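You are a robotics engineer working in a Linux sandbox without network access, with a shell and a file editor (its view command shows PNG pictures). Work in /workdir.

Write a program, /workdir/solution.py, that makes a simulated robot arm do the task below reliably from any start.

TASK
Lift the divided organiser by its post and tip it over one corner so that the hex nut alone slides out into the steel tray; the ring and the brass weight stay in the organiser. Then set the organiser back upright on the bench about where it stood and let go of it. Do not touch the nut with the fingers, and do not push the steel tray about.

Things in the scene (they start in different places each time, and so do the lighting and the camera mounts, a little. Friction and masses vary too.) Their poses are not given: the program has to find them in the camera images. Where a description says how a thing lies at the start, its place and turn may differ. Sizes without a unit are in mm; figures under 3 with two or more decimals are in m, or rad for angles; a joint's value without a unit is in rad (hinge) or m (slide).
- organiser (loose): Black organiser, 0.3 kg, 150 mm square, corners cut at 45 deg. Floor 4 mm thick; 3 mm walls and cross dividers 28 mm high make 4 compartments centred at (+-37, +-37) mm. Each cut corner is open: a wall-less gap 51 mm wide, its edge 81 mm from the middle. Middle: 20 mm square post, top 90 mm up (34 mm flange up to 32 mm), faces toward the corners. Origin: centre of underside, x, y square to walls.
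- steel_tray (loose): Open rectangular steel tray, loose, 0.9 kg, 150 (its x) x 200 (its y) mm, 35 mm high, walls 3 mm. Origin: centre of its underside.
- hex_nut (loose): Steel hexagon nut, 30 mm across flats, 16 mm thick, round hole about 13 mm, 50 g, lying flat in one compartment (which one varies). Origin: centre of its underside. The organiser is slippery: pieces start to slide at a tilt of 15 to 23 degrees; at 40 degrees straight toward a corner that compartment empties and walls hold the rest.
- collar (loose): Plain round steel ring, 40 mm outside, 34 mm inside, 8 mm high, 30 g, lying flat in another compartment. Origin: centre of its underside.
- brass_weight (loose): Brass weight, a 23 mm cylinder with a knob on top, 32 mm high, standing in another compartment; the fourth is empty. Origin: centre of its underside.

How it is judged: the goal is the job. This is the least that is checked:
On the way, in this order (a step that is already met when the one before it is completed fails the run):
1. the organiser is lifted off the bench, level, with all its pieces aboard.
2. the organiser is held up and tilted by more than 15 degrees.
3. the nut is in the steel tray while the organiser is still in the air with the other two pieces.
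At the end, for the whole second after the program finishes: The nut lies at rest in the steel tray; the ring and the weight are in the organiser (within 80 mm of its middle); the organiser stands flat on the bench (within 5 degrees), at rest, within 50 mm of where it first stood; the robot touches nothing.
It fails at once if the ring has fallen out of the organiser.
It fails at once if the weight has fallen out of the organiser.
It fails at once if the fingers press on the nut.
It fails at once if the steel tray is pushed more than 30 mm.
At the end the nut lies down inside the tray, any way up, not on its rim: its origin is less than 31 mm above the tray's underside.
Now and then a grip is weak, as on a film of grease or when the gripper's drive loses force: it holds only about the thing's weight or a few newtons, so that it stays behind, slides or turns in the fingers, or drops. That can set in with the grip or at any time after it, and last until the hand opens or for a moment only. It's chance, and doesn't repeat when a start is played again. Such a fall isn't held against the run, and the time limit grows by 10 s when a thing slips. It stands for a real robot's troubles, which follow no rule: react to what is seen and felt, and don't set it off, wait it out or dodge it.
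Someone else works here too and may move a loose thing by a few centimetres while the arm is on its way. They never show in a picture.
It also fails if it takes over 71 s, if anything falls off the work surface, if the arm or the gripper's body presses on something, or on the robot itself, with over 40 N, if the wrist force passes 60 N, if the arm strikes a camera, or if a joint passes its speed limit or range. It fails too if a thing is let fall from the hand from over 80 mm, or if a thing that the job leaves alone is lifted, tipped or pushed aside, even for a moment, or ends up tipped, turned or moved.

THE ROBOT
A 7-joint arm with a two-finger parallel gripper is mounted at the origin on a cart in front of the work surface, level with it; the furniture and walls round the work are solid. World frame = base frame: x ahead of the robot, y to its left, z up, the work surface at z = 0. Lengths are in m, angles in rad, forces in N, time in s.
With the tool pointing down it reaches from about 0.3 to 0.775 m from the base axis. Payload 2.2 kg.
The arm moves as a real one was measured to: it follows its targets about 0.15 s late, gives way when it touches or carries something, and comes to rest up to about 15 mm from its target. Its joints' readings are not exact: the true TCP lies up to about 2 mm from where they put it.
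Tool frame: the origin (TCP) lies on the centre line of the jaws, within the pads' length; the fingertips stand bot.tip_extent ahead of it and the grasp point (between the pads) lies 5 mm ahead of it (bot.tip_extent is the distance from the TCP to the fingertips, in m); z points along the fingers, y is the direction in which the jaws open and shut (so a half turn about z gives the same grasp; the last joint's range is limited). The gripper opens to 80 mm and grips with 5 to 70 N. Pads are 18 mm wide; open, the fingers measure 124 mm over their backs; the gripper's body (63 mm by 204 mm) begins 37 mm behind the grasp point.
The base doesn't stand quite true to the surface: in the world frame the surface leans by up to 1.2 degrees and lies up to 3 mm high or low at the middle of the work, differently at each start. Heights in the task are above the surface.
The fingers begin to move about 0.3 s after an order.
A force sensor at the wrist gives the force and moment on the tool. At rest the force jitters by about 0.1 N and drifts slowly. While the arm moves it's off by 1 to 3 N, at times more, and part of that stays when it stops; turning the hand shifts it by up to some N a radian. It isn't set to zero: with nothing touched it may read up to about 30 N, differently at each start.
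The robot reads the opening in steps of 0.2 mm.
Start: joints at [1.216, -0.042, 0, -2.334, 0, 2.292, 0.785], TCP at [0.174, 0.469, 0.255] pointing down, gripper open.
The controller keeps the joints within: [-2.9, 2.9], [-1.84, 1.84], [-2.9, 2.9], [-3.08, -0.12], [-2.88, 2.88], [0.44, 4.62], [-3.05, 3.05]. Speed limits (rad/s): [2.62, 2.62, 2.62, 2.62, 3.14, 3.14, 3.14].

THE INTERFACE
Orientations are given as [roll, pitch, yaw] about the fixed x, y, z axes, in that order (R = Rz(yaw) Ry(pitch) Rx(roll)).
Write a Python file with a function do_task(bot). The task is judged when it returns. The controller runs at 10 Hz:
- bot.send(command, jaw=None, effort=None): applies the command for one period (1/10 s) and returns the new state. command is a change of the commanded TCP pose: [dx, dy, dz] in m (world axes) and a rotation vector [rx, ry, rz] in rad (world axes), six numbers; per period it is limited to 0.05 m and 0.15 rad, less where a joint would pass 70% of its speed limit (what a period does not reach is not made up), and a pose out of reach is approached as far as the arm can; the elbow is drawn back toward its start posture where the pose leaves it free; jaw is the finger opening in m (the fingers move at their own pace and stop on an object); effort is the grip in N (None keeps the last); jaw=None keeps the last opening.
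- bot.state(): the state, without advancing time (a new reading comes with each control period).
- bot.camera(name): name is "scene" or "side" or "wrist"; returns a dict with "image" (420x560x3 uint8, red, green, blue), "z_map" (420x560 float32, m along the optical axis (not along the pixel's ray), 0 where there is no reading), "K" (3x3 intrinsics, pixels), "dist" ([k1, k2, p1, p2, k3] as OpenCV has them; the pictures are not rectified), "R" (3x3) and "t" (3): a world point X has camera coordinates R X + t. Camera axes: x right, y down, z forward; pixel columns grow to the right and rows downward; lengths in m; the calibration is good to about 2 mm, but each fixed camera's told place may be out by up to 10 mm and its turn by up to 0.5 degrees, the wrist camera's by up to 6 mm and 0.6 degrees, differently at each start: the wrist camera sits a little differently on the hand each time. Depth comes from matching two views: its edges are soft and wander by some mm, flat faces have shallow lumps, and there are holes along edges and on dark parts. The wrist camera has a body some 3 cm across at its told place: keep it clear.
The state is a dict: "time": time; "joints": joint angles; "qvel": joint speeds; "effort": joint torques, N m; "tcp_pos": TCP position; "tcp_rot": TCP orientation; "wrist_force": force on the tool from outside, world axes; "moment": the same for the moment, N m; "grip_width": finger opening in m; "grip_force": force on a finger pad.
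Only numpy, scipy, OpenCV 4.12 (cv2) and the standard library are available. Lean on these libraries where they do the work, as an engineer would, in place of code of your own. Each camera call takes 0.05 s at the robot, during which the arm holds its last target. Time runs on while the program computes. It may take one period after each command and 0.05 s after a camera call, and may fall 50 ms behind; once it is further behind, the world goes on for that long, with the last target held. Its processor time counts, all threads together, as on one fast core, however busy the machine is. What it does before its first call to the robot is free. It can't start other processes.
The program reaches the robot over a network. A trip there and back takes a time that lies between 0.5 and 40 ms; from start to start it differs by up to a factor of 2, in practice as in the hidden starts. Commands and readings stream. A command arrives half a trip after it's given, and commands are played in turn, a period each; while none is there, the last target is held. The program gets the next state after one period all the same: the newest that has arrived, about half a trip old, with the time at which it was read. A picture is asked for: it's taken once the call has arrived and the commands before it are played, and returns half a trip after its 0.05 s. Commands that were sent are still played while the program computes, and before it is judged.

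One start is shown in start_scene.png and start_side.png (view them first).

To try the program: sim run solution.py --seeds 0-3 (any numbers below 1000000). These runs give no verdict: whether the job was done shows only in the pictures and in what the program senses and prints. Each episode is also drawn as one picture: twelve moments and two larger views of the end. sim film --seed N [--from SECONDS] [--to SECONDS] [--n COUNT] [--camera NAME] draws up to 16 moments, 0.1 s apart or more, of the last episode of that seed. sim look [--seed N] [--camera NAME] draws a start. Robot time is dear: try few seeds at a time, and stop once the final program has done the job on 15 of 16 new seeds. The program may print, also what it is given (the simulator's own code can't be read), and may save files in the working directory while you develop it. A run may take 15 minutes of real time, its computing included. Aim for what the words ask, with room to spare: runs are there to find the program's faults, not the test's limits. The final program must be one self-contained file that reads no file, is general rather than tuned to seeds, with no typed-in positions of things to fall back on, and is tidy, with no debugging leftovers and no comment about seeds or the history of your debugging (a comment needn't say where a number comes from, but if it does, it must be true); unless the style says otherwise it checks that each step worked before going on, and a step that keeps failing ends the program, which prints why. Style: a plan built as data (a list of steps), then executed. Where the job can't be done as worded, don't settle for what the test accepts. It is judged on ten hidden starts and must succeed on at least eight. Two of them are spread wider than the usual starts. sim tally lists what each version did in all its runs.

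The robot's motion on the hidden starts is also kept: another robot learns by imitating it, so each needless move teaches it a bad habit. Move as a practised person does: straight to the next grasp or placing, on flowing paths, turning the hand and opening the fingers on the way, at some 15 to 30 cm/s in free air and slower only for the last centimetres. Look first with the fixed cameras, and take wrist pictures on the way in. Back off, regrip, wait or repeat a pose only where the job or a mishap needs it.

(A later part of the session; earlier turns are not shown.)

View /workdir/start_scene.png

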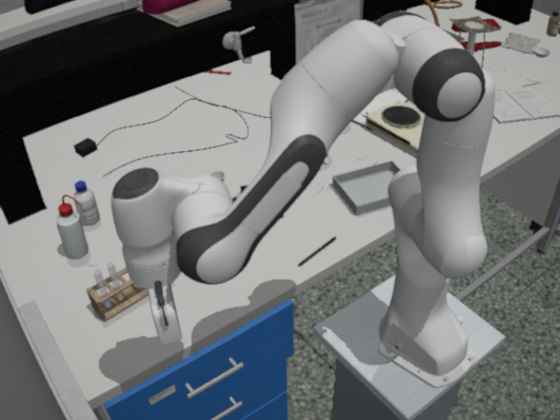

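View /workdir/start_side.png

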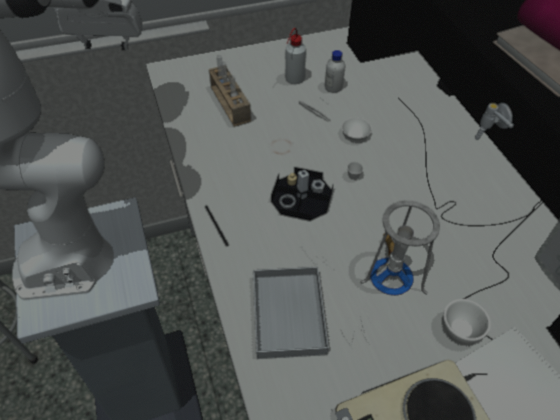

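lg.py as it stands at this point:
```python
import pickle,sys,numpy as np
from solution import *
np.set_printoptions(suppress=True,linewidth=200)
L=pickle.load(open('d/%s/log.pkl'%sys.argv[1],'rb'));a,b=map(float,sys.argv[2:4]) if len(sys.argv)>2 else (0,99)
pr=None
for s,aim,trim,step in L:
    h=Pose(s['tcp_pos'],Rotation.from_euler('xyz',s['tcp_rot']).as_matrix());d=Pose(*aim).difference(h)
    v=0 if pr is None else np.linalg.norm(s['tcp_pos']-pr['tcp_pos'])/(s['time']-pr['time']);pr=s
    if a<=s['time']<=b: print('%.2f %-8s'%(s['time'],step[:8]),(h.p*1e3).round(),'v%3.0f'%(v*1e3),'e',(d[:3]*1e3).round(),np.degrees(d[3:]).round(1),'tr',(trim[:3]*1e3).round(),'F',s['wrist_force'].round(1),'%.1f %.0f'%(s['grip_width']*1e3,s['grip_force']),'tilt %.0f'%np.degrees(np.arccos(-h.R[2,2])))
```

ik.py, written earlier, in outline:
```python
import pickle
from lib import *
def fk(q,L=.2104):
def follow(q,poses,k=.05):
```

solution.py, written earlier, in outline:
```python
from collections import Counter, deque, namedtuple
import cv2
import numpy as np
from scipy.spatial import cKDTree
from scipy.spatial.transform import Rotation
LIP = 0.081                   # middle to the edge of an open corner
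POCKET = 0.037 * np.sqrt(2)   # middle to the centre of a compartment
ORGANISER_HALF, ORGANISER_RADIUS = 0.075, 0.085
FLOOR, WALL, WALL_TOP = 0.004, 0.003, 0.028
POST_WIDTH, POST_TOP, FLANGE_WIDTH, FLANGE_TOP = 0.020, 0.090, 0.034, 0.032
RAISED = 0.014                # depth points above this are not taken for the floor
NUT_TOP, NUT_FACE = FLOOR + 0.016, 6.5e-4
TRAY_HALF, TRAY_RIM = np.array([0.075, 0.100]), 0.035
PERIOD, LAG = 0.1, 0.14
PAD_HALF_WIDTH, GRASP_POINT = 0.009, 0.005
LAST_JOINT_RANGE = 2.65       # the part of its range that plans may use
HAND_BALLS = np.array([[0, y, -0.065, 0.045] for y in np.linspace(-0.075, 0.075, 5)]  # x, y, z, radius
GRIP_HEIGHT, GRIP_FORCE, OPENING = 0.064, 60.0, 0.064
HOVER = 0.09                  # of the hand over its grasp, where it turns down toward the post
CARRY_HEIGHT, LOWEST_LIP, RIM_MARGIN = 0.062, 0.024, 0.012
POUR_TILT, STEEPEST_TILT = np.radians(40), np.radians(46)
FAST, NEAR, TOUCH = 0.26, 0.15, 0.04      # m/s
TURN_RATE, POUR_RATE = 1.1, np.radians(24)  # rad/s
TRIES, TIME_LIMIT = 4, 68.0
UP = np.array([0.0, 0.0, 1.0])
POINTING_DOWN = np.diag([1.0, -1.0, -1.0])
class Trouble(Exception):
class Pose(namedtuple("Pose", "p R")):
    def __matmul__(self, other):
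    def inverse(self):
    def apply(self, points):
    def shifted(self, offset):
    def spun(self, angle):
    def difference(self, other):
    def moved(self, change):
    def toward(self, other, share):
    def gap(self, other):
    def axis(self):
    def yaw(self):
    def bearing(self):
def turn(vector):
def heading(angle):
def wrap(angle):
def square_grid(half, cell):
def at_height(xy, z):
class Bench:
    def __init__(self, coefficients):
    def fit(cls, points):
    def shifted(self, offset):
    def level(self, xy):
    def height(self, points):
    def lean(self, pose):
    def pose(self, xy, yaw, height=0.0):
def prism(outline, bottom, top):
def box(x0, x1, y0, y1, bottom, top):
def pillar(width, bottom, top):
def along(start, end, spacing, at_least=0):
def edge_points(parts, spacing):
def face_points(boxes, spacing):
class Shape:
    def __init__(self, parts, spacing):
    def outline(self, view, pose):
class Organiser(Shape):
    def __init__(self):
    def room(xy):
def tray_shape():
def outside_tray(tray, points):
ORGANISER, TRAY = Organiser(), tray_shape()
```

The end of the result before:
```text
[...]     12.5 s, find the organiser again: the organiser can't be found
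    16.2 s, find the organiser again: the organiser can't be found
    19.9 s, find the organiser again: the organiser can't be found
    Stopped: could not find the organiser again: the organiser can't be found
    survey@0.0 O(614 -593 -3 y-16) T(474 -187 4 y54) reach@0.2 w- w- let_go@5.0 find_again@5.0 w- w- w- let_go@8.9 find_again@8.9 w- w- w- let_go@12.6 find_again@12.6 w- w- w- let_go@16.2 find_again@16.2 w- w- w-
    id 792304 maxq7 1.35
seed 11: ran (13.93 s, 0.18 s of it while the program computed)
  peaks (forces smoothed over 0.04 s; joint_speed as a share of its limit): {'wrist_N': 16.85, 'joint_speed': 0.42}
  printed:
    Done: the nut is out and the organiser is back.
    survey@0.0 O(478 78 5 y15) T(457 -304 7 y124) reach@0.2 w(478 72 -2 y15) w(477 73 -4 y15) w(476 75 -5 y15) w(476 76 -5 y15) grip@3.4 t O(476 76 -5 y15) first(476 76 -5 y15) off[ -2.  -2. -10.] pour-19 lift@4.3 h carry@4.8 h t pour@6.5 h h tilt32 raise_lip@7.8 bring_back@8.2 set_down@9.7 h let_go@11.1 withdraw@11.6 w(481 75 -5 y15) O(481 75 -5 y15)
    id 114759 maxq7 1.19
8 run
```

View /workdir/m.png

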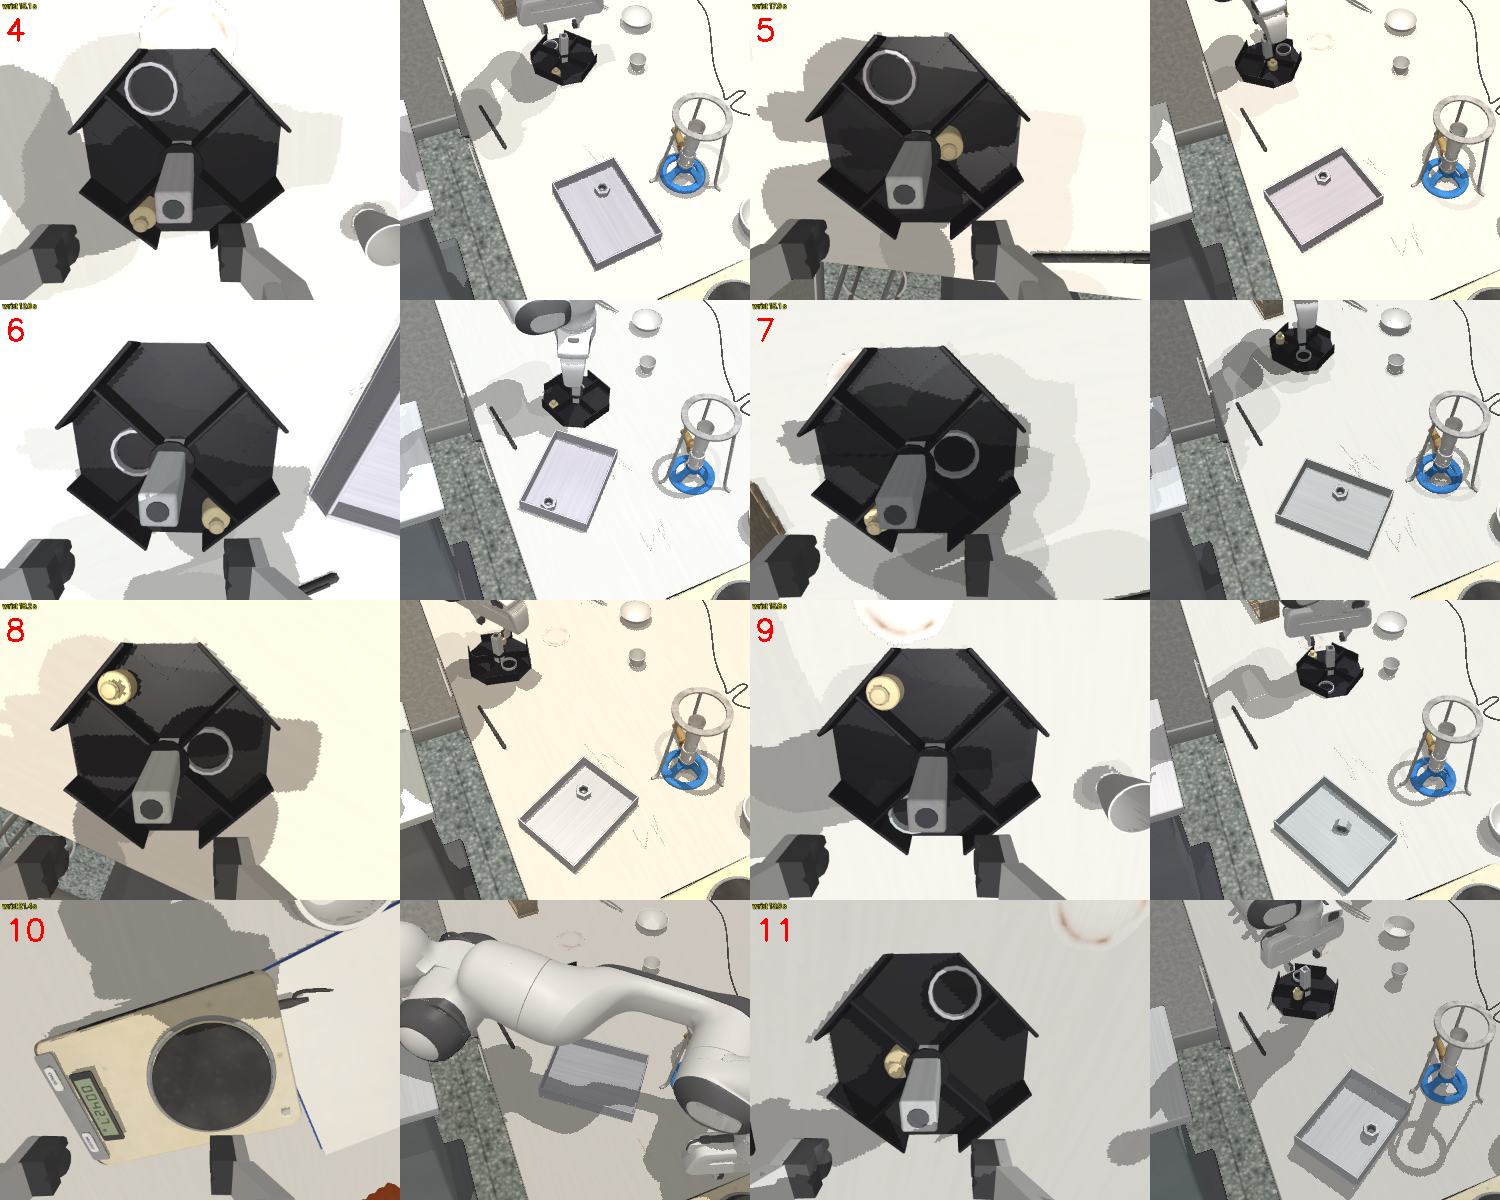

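```bash
cd /workdir; python3 lg.py 562607 1.5 5.6;python3 lg.py 562607 13.5 17; python3 lg.py 101013 7.2 9.6; sim film --seed 9 --from 8.1 --to 9.6 --n 16 --camera wrist; sim film --seed 9 --from 8.1 --to 9.6 --n 16 --camera scene
```

```text
1.57 reach fo [327. 274. 187.] v245 e [-25.  24.  14.] [0.6 0.2 3.3] tr [ 1. -5.  2.] F [-0.2  2.   4.6] 64.1 0 tilt 1
1.73 reach fo [349. 243. 179.] v230 e [-18.  12.  12.] [ 0.9 -0.   2.3] tr [ 1. -4.  1.] F [ 0.4 -0.6  3.4] 64.1 0 tilt 0
1.83 reach fo [356. 234. 175.] v131 e [-25.  19.  13.] [ 1.1 -0.1  3.5] tr [ 1. -3.  1.] F [-2.4  2.6  4.7] 64.1 0 tilt 0
1.93 reach fo [366. 221. 169.] v175 e [-26.  19.  16.] [ 1.3 -0.3  3.4] tr [ 2. -2. -0.] F [-1.1  2.4  3.9] 64.1 0 tilt 0
2.10 reach fo [387. 196. 158.] v204 e [-13.   1.  15.] [ 0.9 -0.5  1.5] tr [ 3. -2. -1.] F [0.1 0.5 2.6] 64.1 0 tilt 1
2.20 reach fo [393. 191. 152.] v100 e [-11.   0.  21.] [ 0.7 -0.6  1.4] tr [ 3. -0. -2.] F [-0.6  1.2  4.9] 64.1 0 tilt 1
2.30 reach fo [397. 188. 143.] v101 e [-6. -3. 28.] [ 0.4 -0.6  0.5] tr [ 3.  1. -2.] F [-0.2  1.2  5.4] 64.1 0 tilt 1
2.40 reach fo [399. 186. 130.] v133 e [-4. -4. 30.] [ 0.1 -0.5 -0.2] tr [ 4.  2. -4.] F [0.5 1.7 4.4] 64.1 0 tilt 1
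2.56 reach fo [399. 188. 104.] v163 e [-4. -3. 20.] [-0.2 -0.4 -0.4] tr [ 4.  3. -5.] F [-1.   1.7  3.1] 64.1 0 tilt 1
2.66 reach fo [399. 190.  92.] v129 e [-3. -1. 18.] [-0.4 -0.4 -0.5] tr [ 5.  3. -5.] F [-0.5  1.7  3.7] 64.1 0 tilt 2
2.76 reach fo [400. 191.  80.] v121 e [-2. -0. 14.] [-0.4 -0.3 -0.4] tr [ 5.  3. -5.] F [-1.9  1.9  4. ] 64.1 0 tilt 2
2.86 reach fo [401. 191.  68.] v112 e [-2. -0.  7.] [-0.4 -0.2 -0.4] tr [ 6.  3. -5.] F [-0.7  0.6  4.2] 64.1 0 tilt 2
3.02 grip the [403. 192.  57.] v 70 e [ 1. -0. -5.] [-0.4 -0.  -0.1] tr [ 6.  3. -4.] F [-1.5  1.1  3.7] 64.1 0 tilt 2
3.12 grip the [405. 193.  57.] v 25 e [ 3.  0. -5.] [-0.3 -0.2 -0.1] tr [ 6.  3. -2.] F [-0.9  1.2  4.6] 64.1 0 tilt 1
3.29 grip the [406. 194.  58.] v 12 e [ 4.  1. -5.] [-0.1 -0.3 -0. ] tr [5. 3. 0.] F [-0.9  1.5  4.3] 61.8 0 tilt 1
3.39 grip the [406. 195.  58.] v  2 e [ 4.  1. -5.] [-0.1 -0.3 -0. ] tr [4. 2. 2.] F [-0.8  1.1  4.3] 53.1 0 tilt 1
3.49 grip the [407. 195.  58.] v  9 e [ 5.  2. -4.] [ 0.1 -0.3 -0. ] tr [2. 2. 3.] F [-1.   1.4  4.1] 43.3 0 tilt 1
3.59 grip the [407. 196.  59.] v 16 e [ 5.  2. -3.] [ 0.2 -0.4 -0. ] tr [1. 1. 5.] F [-0.8  1.2  4.4] 33.3 0 tilt 1
3.69 grip the [407. 196.  61.] v 15 e [ 5.  3. -1.] [ 0.4 -0.5 -0.1] tr [-1.  0.  6.] F [-0.4  1.7  4. ] 23.4 0 tilt 1
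3.79 grip the [406. 196.  61.] v 14 e [ 4.  2. -1.] [ 0.5 -0.4 -0.1] tr [-3. -1.  6.] F [0.6 1.9 4.9] 19.5 60 tilt 1
3.89 lift the [405. 195.  61.] v 17 e [ 3.  2. -5.] [ 0.4 -0.3 -0.1] tr [-3. -1. 11.] F [-0.2  1.5  2.4] 19.5 60 tilt 1
3.99 lift the [404. 195.  62.] v 15 e [  2.   1. -11.] [ 0.4 -0.3 -0.1] tr [-3. -1. 12.] F [-1.1  1.5 -0.2] 19.5 60 tilt 1
4.09 lift the [404. 195.  67.] v 47 e [  2.   2. -18.] [ 0.4 -0.4  0.3] tr [-4. -1. 12.] F [-1.3  2.  -0.6] 19.5 60 tilt 0
4.19 lift the [405. 196.  76.] v 92 e [  3.   3. -25.] [ 0.4 -0.3  0.7] tr [-4. -2. 13.] F [-1.2  1.1 -0.5] 19.5 60 tilt 0
4.29 lift the [406. 197.  90.] v137 e [  4.   4. -23.] [ 0.5 -0.2  1.2] tr [-4. -2. 14.] F [-0.4  0.9 -0.9] 19.5 60 tilt 0
4.46 set it d [406. 196. 116.] v158 e [ 2.  3. 16.] [ 0.8 -0.1  1.2] tr [-5. -2. 15.] F [-0.2  1.   2.7] 19.5 60 tilt 1
4.56 set it d [402. 194. 121.] v 67 e [-2.  0. 28.] [0.7 0.1 1.1] tr [-6. -3. 13.] F [-0.3  2.5  3.4] 19.5 60 tilt 1
4.72 set it d [394. 188. 109.] v 94 e [-12.  -6.  24.] [-0.3  1.6  0.9] tr [-5. -3.  9.] F [-1.3  1.4 -0.7] 19.5 60 tilt 2
4.83 set it d [393. 188. 102.] v 77 e [-14.  -7.  25.] [-0.7  1.8  0.9] tr [-3. -2.  6.] F [-0.5  1.8  1.5] 19.5 60 tilt 2
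4.92 set it d [394. 188.  92.] v 97 e [-13.  -7.  22.] [-0.8  1.4  0.9] tr [-2. -1.  4.] F [-1.3  2.2  1.1] 19.5 60 tilt 2
5.03 set it d [396. 188.  81.] v111 e [-11.  -7.  15.] [-0.9  1.   0.9] tr [1. 1. 1.] F [-1.2  0.6  0.4] 19.5 60 tilt 1
5.12 set it d [398. 189.  71.] v103 e [-9. -6.  8.] [-0.9  0.7  0.8] tr [ 4.  3. -1.] F [-1.6  1.4 -0. ] 19.5 60 tilt 1
5.22 set it d [402. 192.  64.] v 84 e [-5. -3.  3.] [-0.7  0.4  0.6] tr [ 7.  4. -2.] F [-0.3  1.7  0.2] 19.5 60 tilt 1
5.33 set it d [407. 194.  61.] v 60 e [-0. -1.  2.] [-0.4 -0.   0.4] tr [ 8.  5. -1.] F [-0.9  1.5  2.1] 19.5 60 tilt 0
5.42 set it d [410. 196.  61.] v 34 e [3. 1. 3.] [-0.2 -0.1  0.1] tr [ 9.  6. -1.] F [-2.   0.7  7.3] 19.5 60 tilt 0
5.53 set it d [411. 197.  61.] v 15 e [4. 2. 5.] [ 0.  -0.2 -0.1] tr [ 8.  5. -1.] F [-1.6  0.7  7.4] 19.5 60 tilt 0
13.53 bring th [390.  15. 128.] v258 e [ -5. -35.   3.] [ 0.6 -0.6 -3.5] tr [-1.  5.  8.] F [ 1.2 -0.2  1. ] 19.7 60 tilt 0
13.62 bring th [389.  40. 129.] v253 e [ -8. -36.   4.] [ 0.4 -0.7 -3.7] tr [-1.  4.  7.] F [-0.4  1.9  2.3] 19.7 60 tilt 0
13.72 bring th [389.  65. 130.] v249 e [ -9. -37.   6.] [ 0.1 -1.1 -3.9] tr [0. 4. 7.] F [-2.5  1.9 -0.1] 19.7 60 tilt 1
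13.82 bring th [390.  90. 132.] v250 e [ -9. -38.   8.] [ 0.  -1.6 -4. ] tr [1. 4. 6.] F [-0.2  2.3  1.8] 19.7 60 tilt 1
13.93 bring th [392. 115. 133.] v254 e [ -9. -39.   9.] [ 0.1 -2.  -4.1] tr [2. 4. 5.] F [-1.   2.5  1.5] 19.7 60 tilt 1
14.03 set it d [395. 141. 132.] v259 e [ -7. -33.  12.] [ 0.3 -2.3 -3.5] tr [3. 4. 4.] F [-1.3  3.   2.5] 19.7 60 tilt 2
14.12 set it d [398. 165. 130.] v244 e [ -5. -22.  17.] [ 0.5 -2.3 -2.2] tr [4. 4. 2.] F [-1.5  3.   1.8] 19.7 60 tilt 2
14.29 set it d [399. 190. 118.] v165 e [-4. -3. 16.] [ 0.4 -1.5 -0. ] tr [4. 4. 1.] F [-0.8  3.7  0.8] 19.7 60 tilt 1
14.39 set it d [400. 193. 110.] v 91 e [-3.  0. 20.] [ 0.2 -0.7  0.8] tr [ 5.  2. -0.] F [-0.1  1.9  1.4] 19.7 60 tilt 0
14.49 set it d [400. 192. 100.] v102 e [-3. -0. 20.] [-0.3  0.2  1.1] tr [ 5.  1. -1.] F [-0.7  1.5  1.4] 19.7 60 tilt 1
14.59 set it d [401. 190.  88.] v121 e [-3. -2. 15.] [-0.6  0.8  1. ] tr [ 6.  1. -2.] F [-0.4  2.1  1.6] 19.7 60 tilt 2
14.69 set it d [401. 189.  76.] v116 e [-2. -4.  8.] [-0.6  1.   0.8] tr [ 6.  1. -2.] F [-0.8  0.7  0.7] 19.7 60 tilt 2
14.79 set it d [402. 189.  68.] v 90 e [-1. -4.  3.] [-0.5  1.1  0.6] tr [ 7.  2. -2.] F [-0.9  2.2  0.1] 19.7 60 tilt 2
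14.89 set it d [403. 190.  62.] v 56 e [ 0. -2. -0.] [-0.3  0.9  0.4] tr [ 7.  3. -1.] F [-4.1  0.3  7.5] 19.7 60 tilt 2
14.99 set it d [406. 192.  63.] v 31 e [ 3. -1.  2.] [-0.2  0.3  0.2] tr [7. 4. 1.] F [-0.9  2.1  1.7] 19.7 60 tilt 1
15.09 set it d [406. 193.  62.] v 11 e [3. 0. 3.] [-0.2  0.1  0.1] tr [6. 4. 2.] F [-1.1  1.1  3.8] 19.7 60 tilt 1
15.19 set it d [406. 194.  62.] v  6 e [3. 1. 4.] [-0.3 -0.1 -0. ] tr [5. 4. 2.] F [-1.5  1.3  3.5] 19.7 60 tilt 1
15.29 set it d [406. 194.  62.] v  4 e [3. 1. 6.] [-0.3 -0.2 -0.1] tr [4. 3. 1.] F [-1.8  1.1  6.6] 19.7 60 tilt 1
15.39 set it d [406. 194.  62.] v  1 e [3. 1. 7.] [-0.4 -0.3 -0. ] tr [3. 3. 0.] F [-3.1  0.7 10.2] 19.7 60 tilt 1
15.49 let go   [407. 194.  61.] v  1 e [3. 1. 9.] [-0.4 -0.4  0. ] tr [ 2.  2. -2.] F [-4.1 -0.  17.1] 19.7 60 tilt 1
15.59 let go   [407. 194.  61.] v  1 e [3. 1. 9.] [-0.3 -0.6  0. ] tr [ 2.  2. -2.] F [-5.1  0.1 21.3] 19.7 60 tilt 0
15.69 let go   [407. 194.  61.] v  0 e [ 3.  1. 10.] [-0.3 -0.7  0.1] tr [ 2.  2. -2.] F [-4.8 -0.3 21.9] 19.7 60 tilt 0
15.79 let go   [406. 194.  59.] v 24 e [2. 1. 7.] [-0.3 -0.6  0.1] tr [ 2.  2. -2.] F [-0.8  1.1  4.7] 24.4 0 tilt 0
15.89 let go   [405. 193.  56.] v 29 e [2. 1. 5.] [-0.2 -0.8  0.1] tr [ 2.  2. -2.] F [-1.4  1.4 10.1] 33.6 0 tilt 0
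15.99 withdraw [405. 193.  56.] v  1 e [2. 1. 0.] [-0.2 -0.8 -0. ] tr [ 2.  2. -2.] F [-2.7  0.5 12.6] 43.7 0 tilt 0
16.09 withdraw [405. 194.  56.] v  1 e [ 2.  1. -9.] [-0.2 -0.8 -0.2] tr [ 2.  2. -2.] F [-1.7  0.5  9.6] 53.7 0 tilt 0
16.19 withdraw [406. 194.  57.] v  3 e [  2.   1. -21.] [-0.  -0.8 -0.6] tr [ 1.  2. -2.] F [-0.6  1.5  3.3] 62.2 0 tilt 0
16.29 withdraw [408. 194.  60.] v 40 e [  4.   2. -36.] [ 0.3 -1.1 -1.1] tr [ 1.  2. -1.] F [-1.9  1.5  2.6] 63.7 0 tilt 0
16.39 withdraw [412. 196.  71.] v117 e [  8.   3. -38.] [ 0.7 -1.7 -1.3] tr [0. 2. 1.] F [-0.9  1.4  2.6] 63.9 0 tilt 1
16.49 withdraw [415. 197.  88.] v176 e [ 11.   5. -29.] [ 0.7 -1.9 -1.3] tr [-1.  1.  4.] F [-1.1  2.9  3.3] 64.1 0 tilt 1
16.59 withdraw [415. 198. 107.] v187 e [ 11.   5. -15.] [ 0.5 -1.8 -1.2] tr [-2.  0.  6.] F [-0.8  0.7  5.6] 64.1 0 tilt 1
16.69 withdraw [412. 196. 121.] v141 e [ 8.  3. -1.] [ 0.3 -1.5 -1. ] tr [-6. -1.  7.] F [-1.1  1.9  5.7] 64.1 0 tilt 1
7.23 carry it [ 392. -332.  133.] v257 e [ 7. 40.  7.] [-0.5 -1.5  8.6] tr [ 3. -1.  6.] F [-4.1 -2.  -9. ] 19.7 60 tilt 2
7.40 tip the  [ 380. -371.  131.] v246 e [ 1. 18.  5.] [-0.4 -2.1  4.2] tr [ 4. -2.  5.] F [-5.3 -5.9 -7.8] 19.7 60 tilt 2
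7.50 tip the  [ 376. -384.  128.] v132 e [ 1. 16.  4.] [ 1.  -2.9  3.7] tr [ 5. -1.  4.] F [-5.4 -3.6 -9.2] 19.7 60 tilt 2
7.60 tip the  [ 376. -393.  126.] v 94 e [ 1. 10.  3.] [ 3.  -4.3  1.5] tr [ 6. -1.  4.] F [-5.4 -2.7 -8.7] 19.7 60 tilt 2
7.77 tip the  [ 378. -402.  123.] v 57 e [-1. -2.  1.] [ 4.  -4.8 -2.1] tr [ 6. -0.  3.] F [-4.6 -2.8 -8.4] 19.7 60 tilt 5
7.87 tip the  [ 380. -401.  120.] v 34 e [-1. -5. -0.] [ 5.2 -5.2 -2.5] tr [6. 0. 3.] F [-5.4 -3.5 -9.8] 19.7 60 tilt 7
7.97 tip the  [ 384. -396.  119.] v 69 e [ 0. -3. -2.] [ 5.3 -4.6 -2.2] tr [6. 1. 4.] F [-4.4 -3.2 -8.6] 19.7 60 tilt 10
8.07 tip the  [ 390. -388.  118.] v 90 e [ 3.  1. -4.] [ 4.8 -3.7 -1.6] tr [5. 1. 4.] F [-2.9 -2.  -8. ] 19.7 60 tilt 13
8.17 tip the  [ 393. -383.  118.] v 63 e [ 4.  4. -5.] [ 4.1 -2.8 -0.8] tr [ 3. -1.  5.] F [-4.  -2.  -8.2] 19.7 60 tilt 17
8.27 tip the  [ 394. -381.  119.] v 25 e [ 2.  3. -4.] [ 3.6 -2.2 -0.3] tr [ 1. -3.  6.] F [-3.2 -2.6 -8.4] 19.7 60 tilt 20
8.37 tip the  [ 393. -381.  121.] v 23 e [-1.  0. -3.] [ 3.3 -1.9  0.1] tr [-1. -5.  7.] F [-4.4 -2.6 -8.3] 19.7 60 tilt 23
8.47 tip the  [ 392. -381.  123.] v 23 e [-5. -3. -1.] [ 3.2 -1.8  0.3] tr [-2. -6.  8.] F [-4.6 -2.8 -7.9] 19.7 60 tilt 25
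8.63 tip the  [ 394. -378.  125.] v 23 e [-5. -3.  2.] [ 2.2 -1.3  0.4] tr [-1. -7.  8.] F [-4.3 -1.3 -7.6] 19.7 60 tilt 29
8.73 tip the  [ 395. -377.  125.] v 23 e [-6. -5.  2.] [ 2.9 -1.8  0.4] tr [-1. -7.  8.] F [-4.7 -2.3 -6.9] 19.7 60 tilt 30
8.90 raise th [ 399. -372.  124.] v 35 e [-3. -1.  1.] [ 0.9 -0.4  0.3] tr [ 0. -6.  7.] F [-2.9 -1.5 -7.5] 19.7 60 tilt 33
9.00 raise th [ 401. -371.  123.] v 29 e [ 1.  2. -0.] [-0.9  1.   0.3] tr [ 1. -6.  7.] F [-3.9 -1.5 -7.5] 19.7 60 tilt 34
9.10 raise th [ 402. -372.  123.] v 15 e [ 4.  5. -1.] [-3.8  3.1  0.3] tr [ 0. -7.  7.] F [-4.3 -1.9 -7.7] 19.7 60 tilt 35
9.20 raise th [ 399. -377.  124.] v 57 e [7. 6. 1.] [-7.7  6.  -0.2] tr [-0. -7.  7.] F [-3.7 -1.4 -7. ] 19.7 60 tilt 35
9.30 raise th [ 393. -385.  123.] v 99 e [6. 4. 0.] [-9.9  8.2 -1.4] tr [-0. -7.  7.] F [-4.2 -0.9 -8. ] 19.7 60 tilt 33
9.40 bring th [ 387. -395.  120.] v119 e [ 1. -7. -2.] [-9.6  8.3 -3.4] tr [-0. -7.  7.] F [-4.5 -1.5 -8.2] 19.7 60 tilt 28
9.50 bring th [ 382. -403.  118.] v103 e [ -6. -25.  -3.] [-8.1  7.  -6. ] tr [ 1. -3.  8.] F [-6.  -5.2 -7.9] 19.7 60 tilt 23
9.60 bring th [ 381. -402.  116.] v 24 e [-12. -40.  -5.] [-5.7  4.9 -8.6] tr [ 2. -0.  9.] F [-7.  -4.6 -7.9] 19.7 60 tilt 17
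picture: /workdir/pics/part_1_9.png
picture: /workdir/pics/part_2_9.png
```

View /workdir/pics/part_1_9.png

View /workdir/pics/film_11_9.png

```bash
cd /workdir; ls pics | tail -20
```

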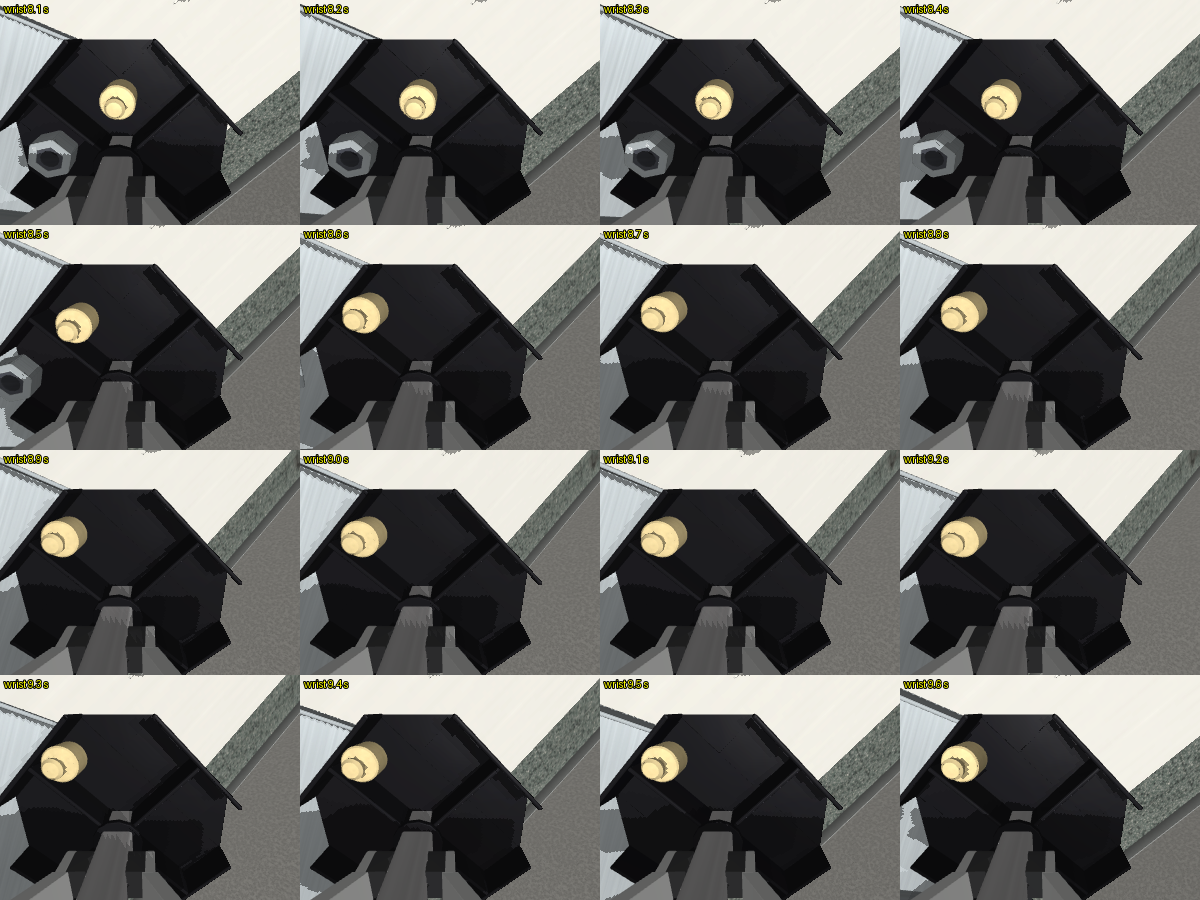

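```text
The path /workdir/pics/film_11_9.png does not exist. Please provide a valid path.
```

```text
film_18_11.png
film_18_4.png
film_18_5.png
film_18_6.png
film_18_7.png
film_18_8.png
film_18_9.png
film_7_3.png
look_1.png
look_2.png
look_3.png
look_4.png
look_5.png
look_6.png
look_7.png
look_8.png
look_9.png
part_0_3.png
part_1_9.png
part_2_9.png
```

```bash
cd /workdir; cat > idn.py <<'E'
import glob,pickle,numpy as np
from ik import fk
from solution import Pose,Rotation
np.set_printoptions(suppress=True,linewidth=200,precision=4)
A=[];Y=[];ID=[]
for n,f in enumerate(sorted(glob.glob('d/*/log.pkl'))):
    L=pickle.load(open(f,'rb'))
    for i in range(3,len(L)-1):
        s,aim,_,step=L[i];t=[L[k][0]['time'] for k in(i-2,i-1,i,i+1)]
        if max(np.diff(t))>.105 or step in('let go','set it down','grip the post'):continue
        tg=[Pose(*L[k][1]).moved(L[k-1][2]) for k in(i-1,i)]
        h=Pose(s['tcp_pos'],Rotation.from_euler('xyz',s['tcp_rot']).as_matrix());J=fk(s['joints'],.2056)[1]
        v=s['qvel'];a=(L[i+1][0]['qvel']-L[i-1][0]['qvel'])/.2
        load=(s['grip_force']>10)*(J.T@[0,0,4.5,0,0,0])
        W=np.array([1,1,1,.2,.2,.2])
        A.append(np.c_[J*v,J*np.tanh(v/.02),J*a,J*load,J]*W[:,None]);Y.append(h.difference(tg[1])*W);ID.append(n)
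A=np.array(A);Y=np.array(Y);print(A.shape)
for name,cols in(('lag',range(7)),('+fric',range(14)),('+load',list(range(14))+list(range(21,28))),('+acc',range(28)),('+const',range(35))):
    X=A[:,:,list(cols)];x=np.linalg.solve(np.einsum('nij,nik->jk',X,X)+1e-3*np.eye(X.shape[2]),np.einsum('nij,ni->j',X,Y));r=Y-X@x
    print(name,r.std(0)*1e3);print(x.reshape(-1,7))
print(np.array([r[np.array(ID)==n].mean(0)*1e3 for n in set(ID)]).round(1))
E
python3 idn.py
cat > nut2d.py <<'E'
import numpy as np
rng=np.random.default_rng(0)
def run(rate,h,N=400,mut=(.2,.6)):
    a=rng.uniform(.015,.0173,N);b=.008;I=(a*a*.85+b*b)/3
    mu=np.tan(np.radians(rng.uniform(15,23,N)));mt=rng.uniform(*mut,N);s=rng.uniform(.018,.04,N)
    th=np.arctan(mu);v=np.zeros(N);act=np.ones(N,bool)
    while act.any():
        th=np.where(act,np.minimum(th+rate*1e-3,.7),th);v+=act*9.81*(np.sin(th)-mu*np.cos(th))*1e-3;s-=act*v*1e-3;act=s>.009
    d=np.c_[np.cos(th),-np.sin(th)];n=np.c_[np.sin(th),np.cos(th)];lip=np.c_[np.zeros(N),np.full(N,h)]
    p=lip-d*s[:,None]+n*b;V=d*v[:,None];ph=-th.copy();w=np.zeros(N);dt=1e-4;K=4e4;C=250
    for k in range(7000):
        F=np.tile([0,-9.81],(N,1));T=np.zeros(N);ex=np.c_[np.cos(ph),np.sin(ph)];ey=np.c_[-np.sin(ph),np.cos(ph)]
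        def con(r,pen,nn,m):
            u=V+w[:,None]*np.c_[-r[:,1],r[:,0]];un=(u*nn).sum(1);t=np.c_[nn[:,1],-nn[:,0]];ut=(u*t).sum(1)
            fn=np.maximum(K*pen-C*un,0)*(pen>0);f=fn[:,None]*nn-(np.clip(ut*1500,-m*fn,m*fn))[:,None]*t
            F[:]+=f;T[:]+=r[:,0]*f[:,1]-r[:,1]*f[:,0]
        for sx in(-1,1):
            for sy in(-1,1):
                r=ex*(sx*a)[:,None]+ey*sy*b;q=p+r
                con(r,-q[:,1],np.tile([0.,1],(N,1)),mt)
                pen=-((q-lip)*n).sum(1);con(r,pen*(((q-lip)*d).sum(1)<0)*(pen<.002),n,mu)
        r=lip-p;pen=b+(r*ey).sum(1);con(r,pen*(abs((r*ex).sum(1))<a)*(pen<.003),ey,mu)
        V+=F*dt;w+=T/I*dt;p+=V*dt;ph+=w*dt
    return np.mean(abs(np.cos(ph))<.3),np.mean(np.cos(ph)<-.7)
for h in(.016,.02,.025,.03,.04,.05):
    print(h,[np.round(run(np.radians(r),h),2).tolist() for r in(15,24,40,55)])
E
python3 nut2d.py
```

```text
(797, 6, 35)
lag [24.2673 28.8913  6.3749  3.3911  4.0085  3.5766]
[[0.1499 0.208  0.1659 0.1999 0.2152 0.2213 0.2171]]
+fric [24.5753 28.7312  6.0605  2.8835  3.3283  3.2359]
[[0.1303 0.1726 0.1569 0.1835 0.1767 0.1664 0.1783]
 [0.0075 0.0143 0.0015 0.0085 0.0148 0.0221 0.0225]]
+load [24.4474 28.5905  5.7777  2.8217  3.0865  3.2444]
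[[ 0.1296  0.171   0.1558  0.1799  0.178   0.1622  0.1802]
 [ 0.0082  0.0117  0.0019  0.0085  0.014   0.0221  0.0218]
 [ 0.      0.0088 -0.0014 -0.0049 -0.0361 -0.0138 -0.    ]]
+acc [24.5099 28.5132  4.9308  2.4574  2.9935  3.1335]
[[ 0.1361  0.1744  0.1452  0.1774  0.1778  0.1608  0.1756]
 [ 0.0056  0.0083  0.0023  0.006   0.0132  0.0178  0.0221]
 [ 0.0097  0.0145  0.0104  0.0147  0.0118  0.018   0.0091]
 [ 0.      0.0091  0.0023 -0.0057  0.0737 -0.009  -0.    ]]
+const [22.7889 21.4896  5.1494  8.1334  8.4243  2.9846]
[[ 0.1287  0.1552  0.1307  0.1593  0.1841  0.1585  0.1783]
 [ 0.0037  0.0079  0.0084  0.0049  0.0091 -0.0018  0.0191]
 [ 0.0117  0.013   0.0065  0.0178  0.01    0.0094  0.0091]
 [ 0.      0.0012  0.0108  0.0208  0.1252 -0.2839 -0.    ]
 [-0.0202 -0.0237  0.02   -0.0571 -0.0162  0.1281  0.0164]]
[[ -1.3   1.6  -0.2   0.7   9.7  -0.4]
 [ -4.9   1.2   0.7  -3.5  11.   -0.6]
 [ -2.7  -0.5  -0.4  -3.7   9.8  -0. ]
 [ -0.7  -0.5   0.6  -2.1   6.7   0.1]
 [ -2.6   0.6   1.8  -1.4   7.9  -0.3]
 [ -0.2  -2.    1.5  -2.3   5.4  -0.7]
 [ -0.3  -0.2   0.5  -2.2   6.2   0.6]
 [ 45.  -46.6   4.2  10.9  18.2   0. ]
 [ -2.8   2.    0.4  -0.1   7.8   0.6]
 [ -0.3  -2.    1.5  -2.5   5.6  -0.5]
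 [ -0.2  -0.8   0.7  -1.7   5.7  -0.6]]
0.016 [[0.15, 0.0], [0.11, 0.0], [0.11, 0.0], [0.23, 0.0]]
0.02 [[0.7, 0.0], [0.57, 0.0], [0.56, 0.0], [0.58, 0.0]]
0.025 [[0.99, 0.0], [0.96, 0.0], [0.91, 0.0], [0.93, 0.0]]
0.03 [[0.74, 0.26], [0.91, 0.09], [0.97, 0.03], [0.94, 0.05]]
0.04 [[0.02, 0.98], [0.19, 0.81], [0.23, 0.77], [0.37, 0.63]]
0.05 [[0.02, 0.98], [0.0, 1.0], [0.0, 1.0], [0.0, 1.0]]
```

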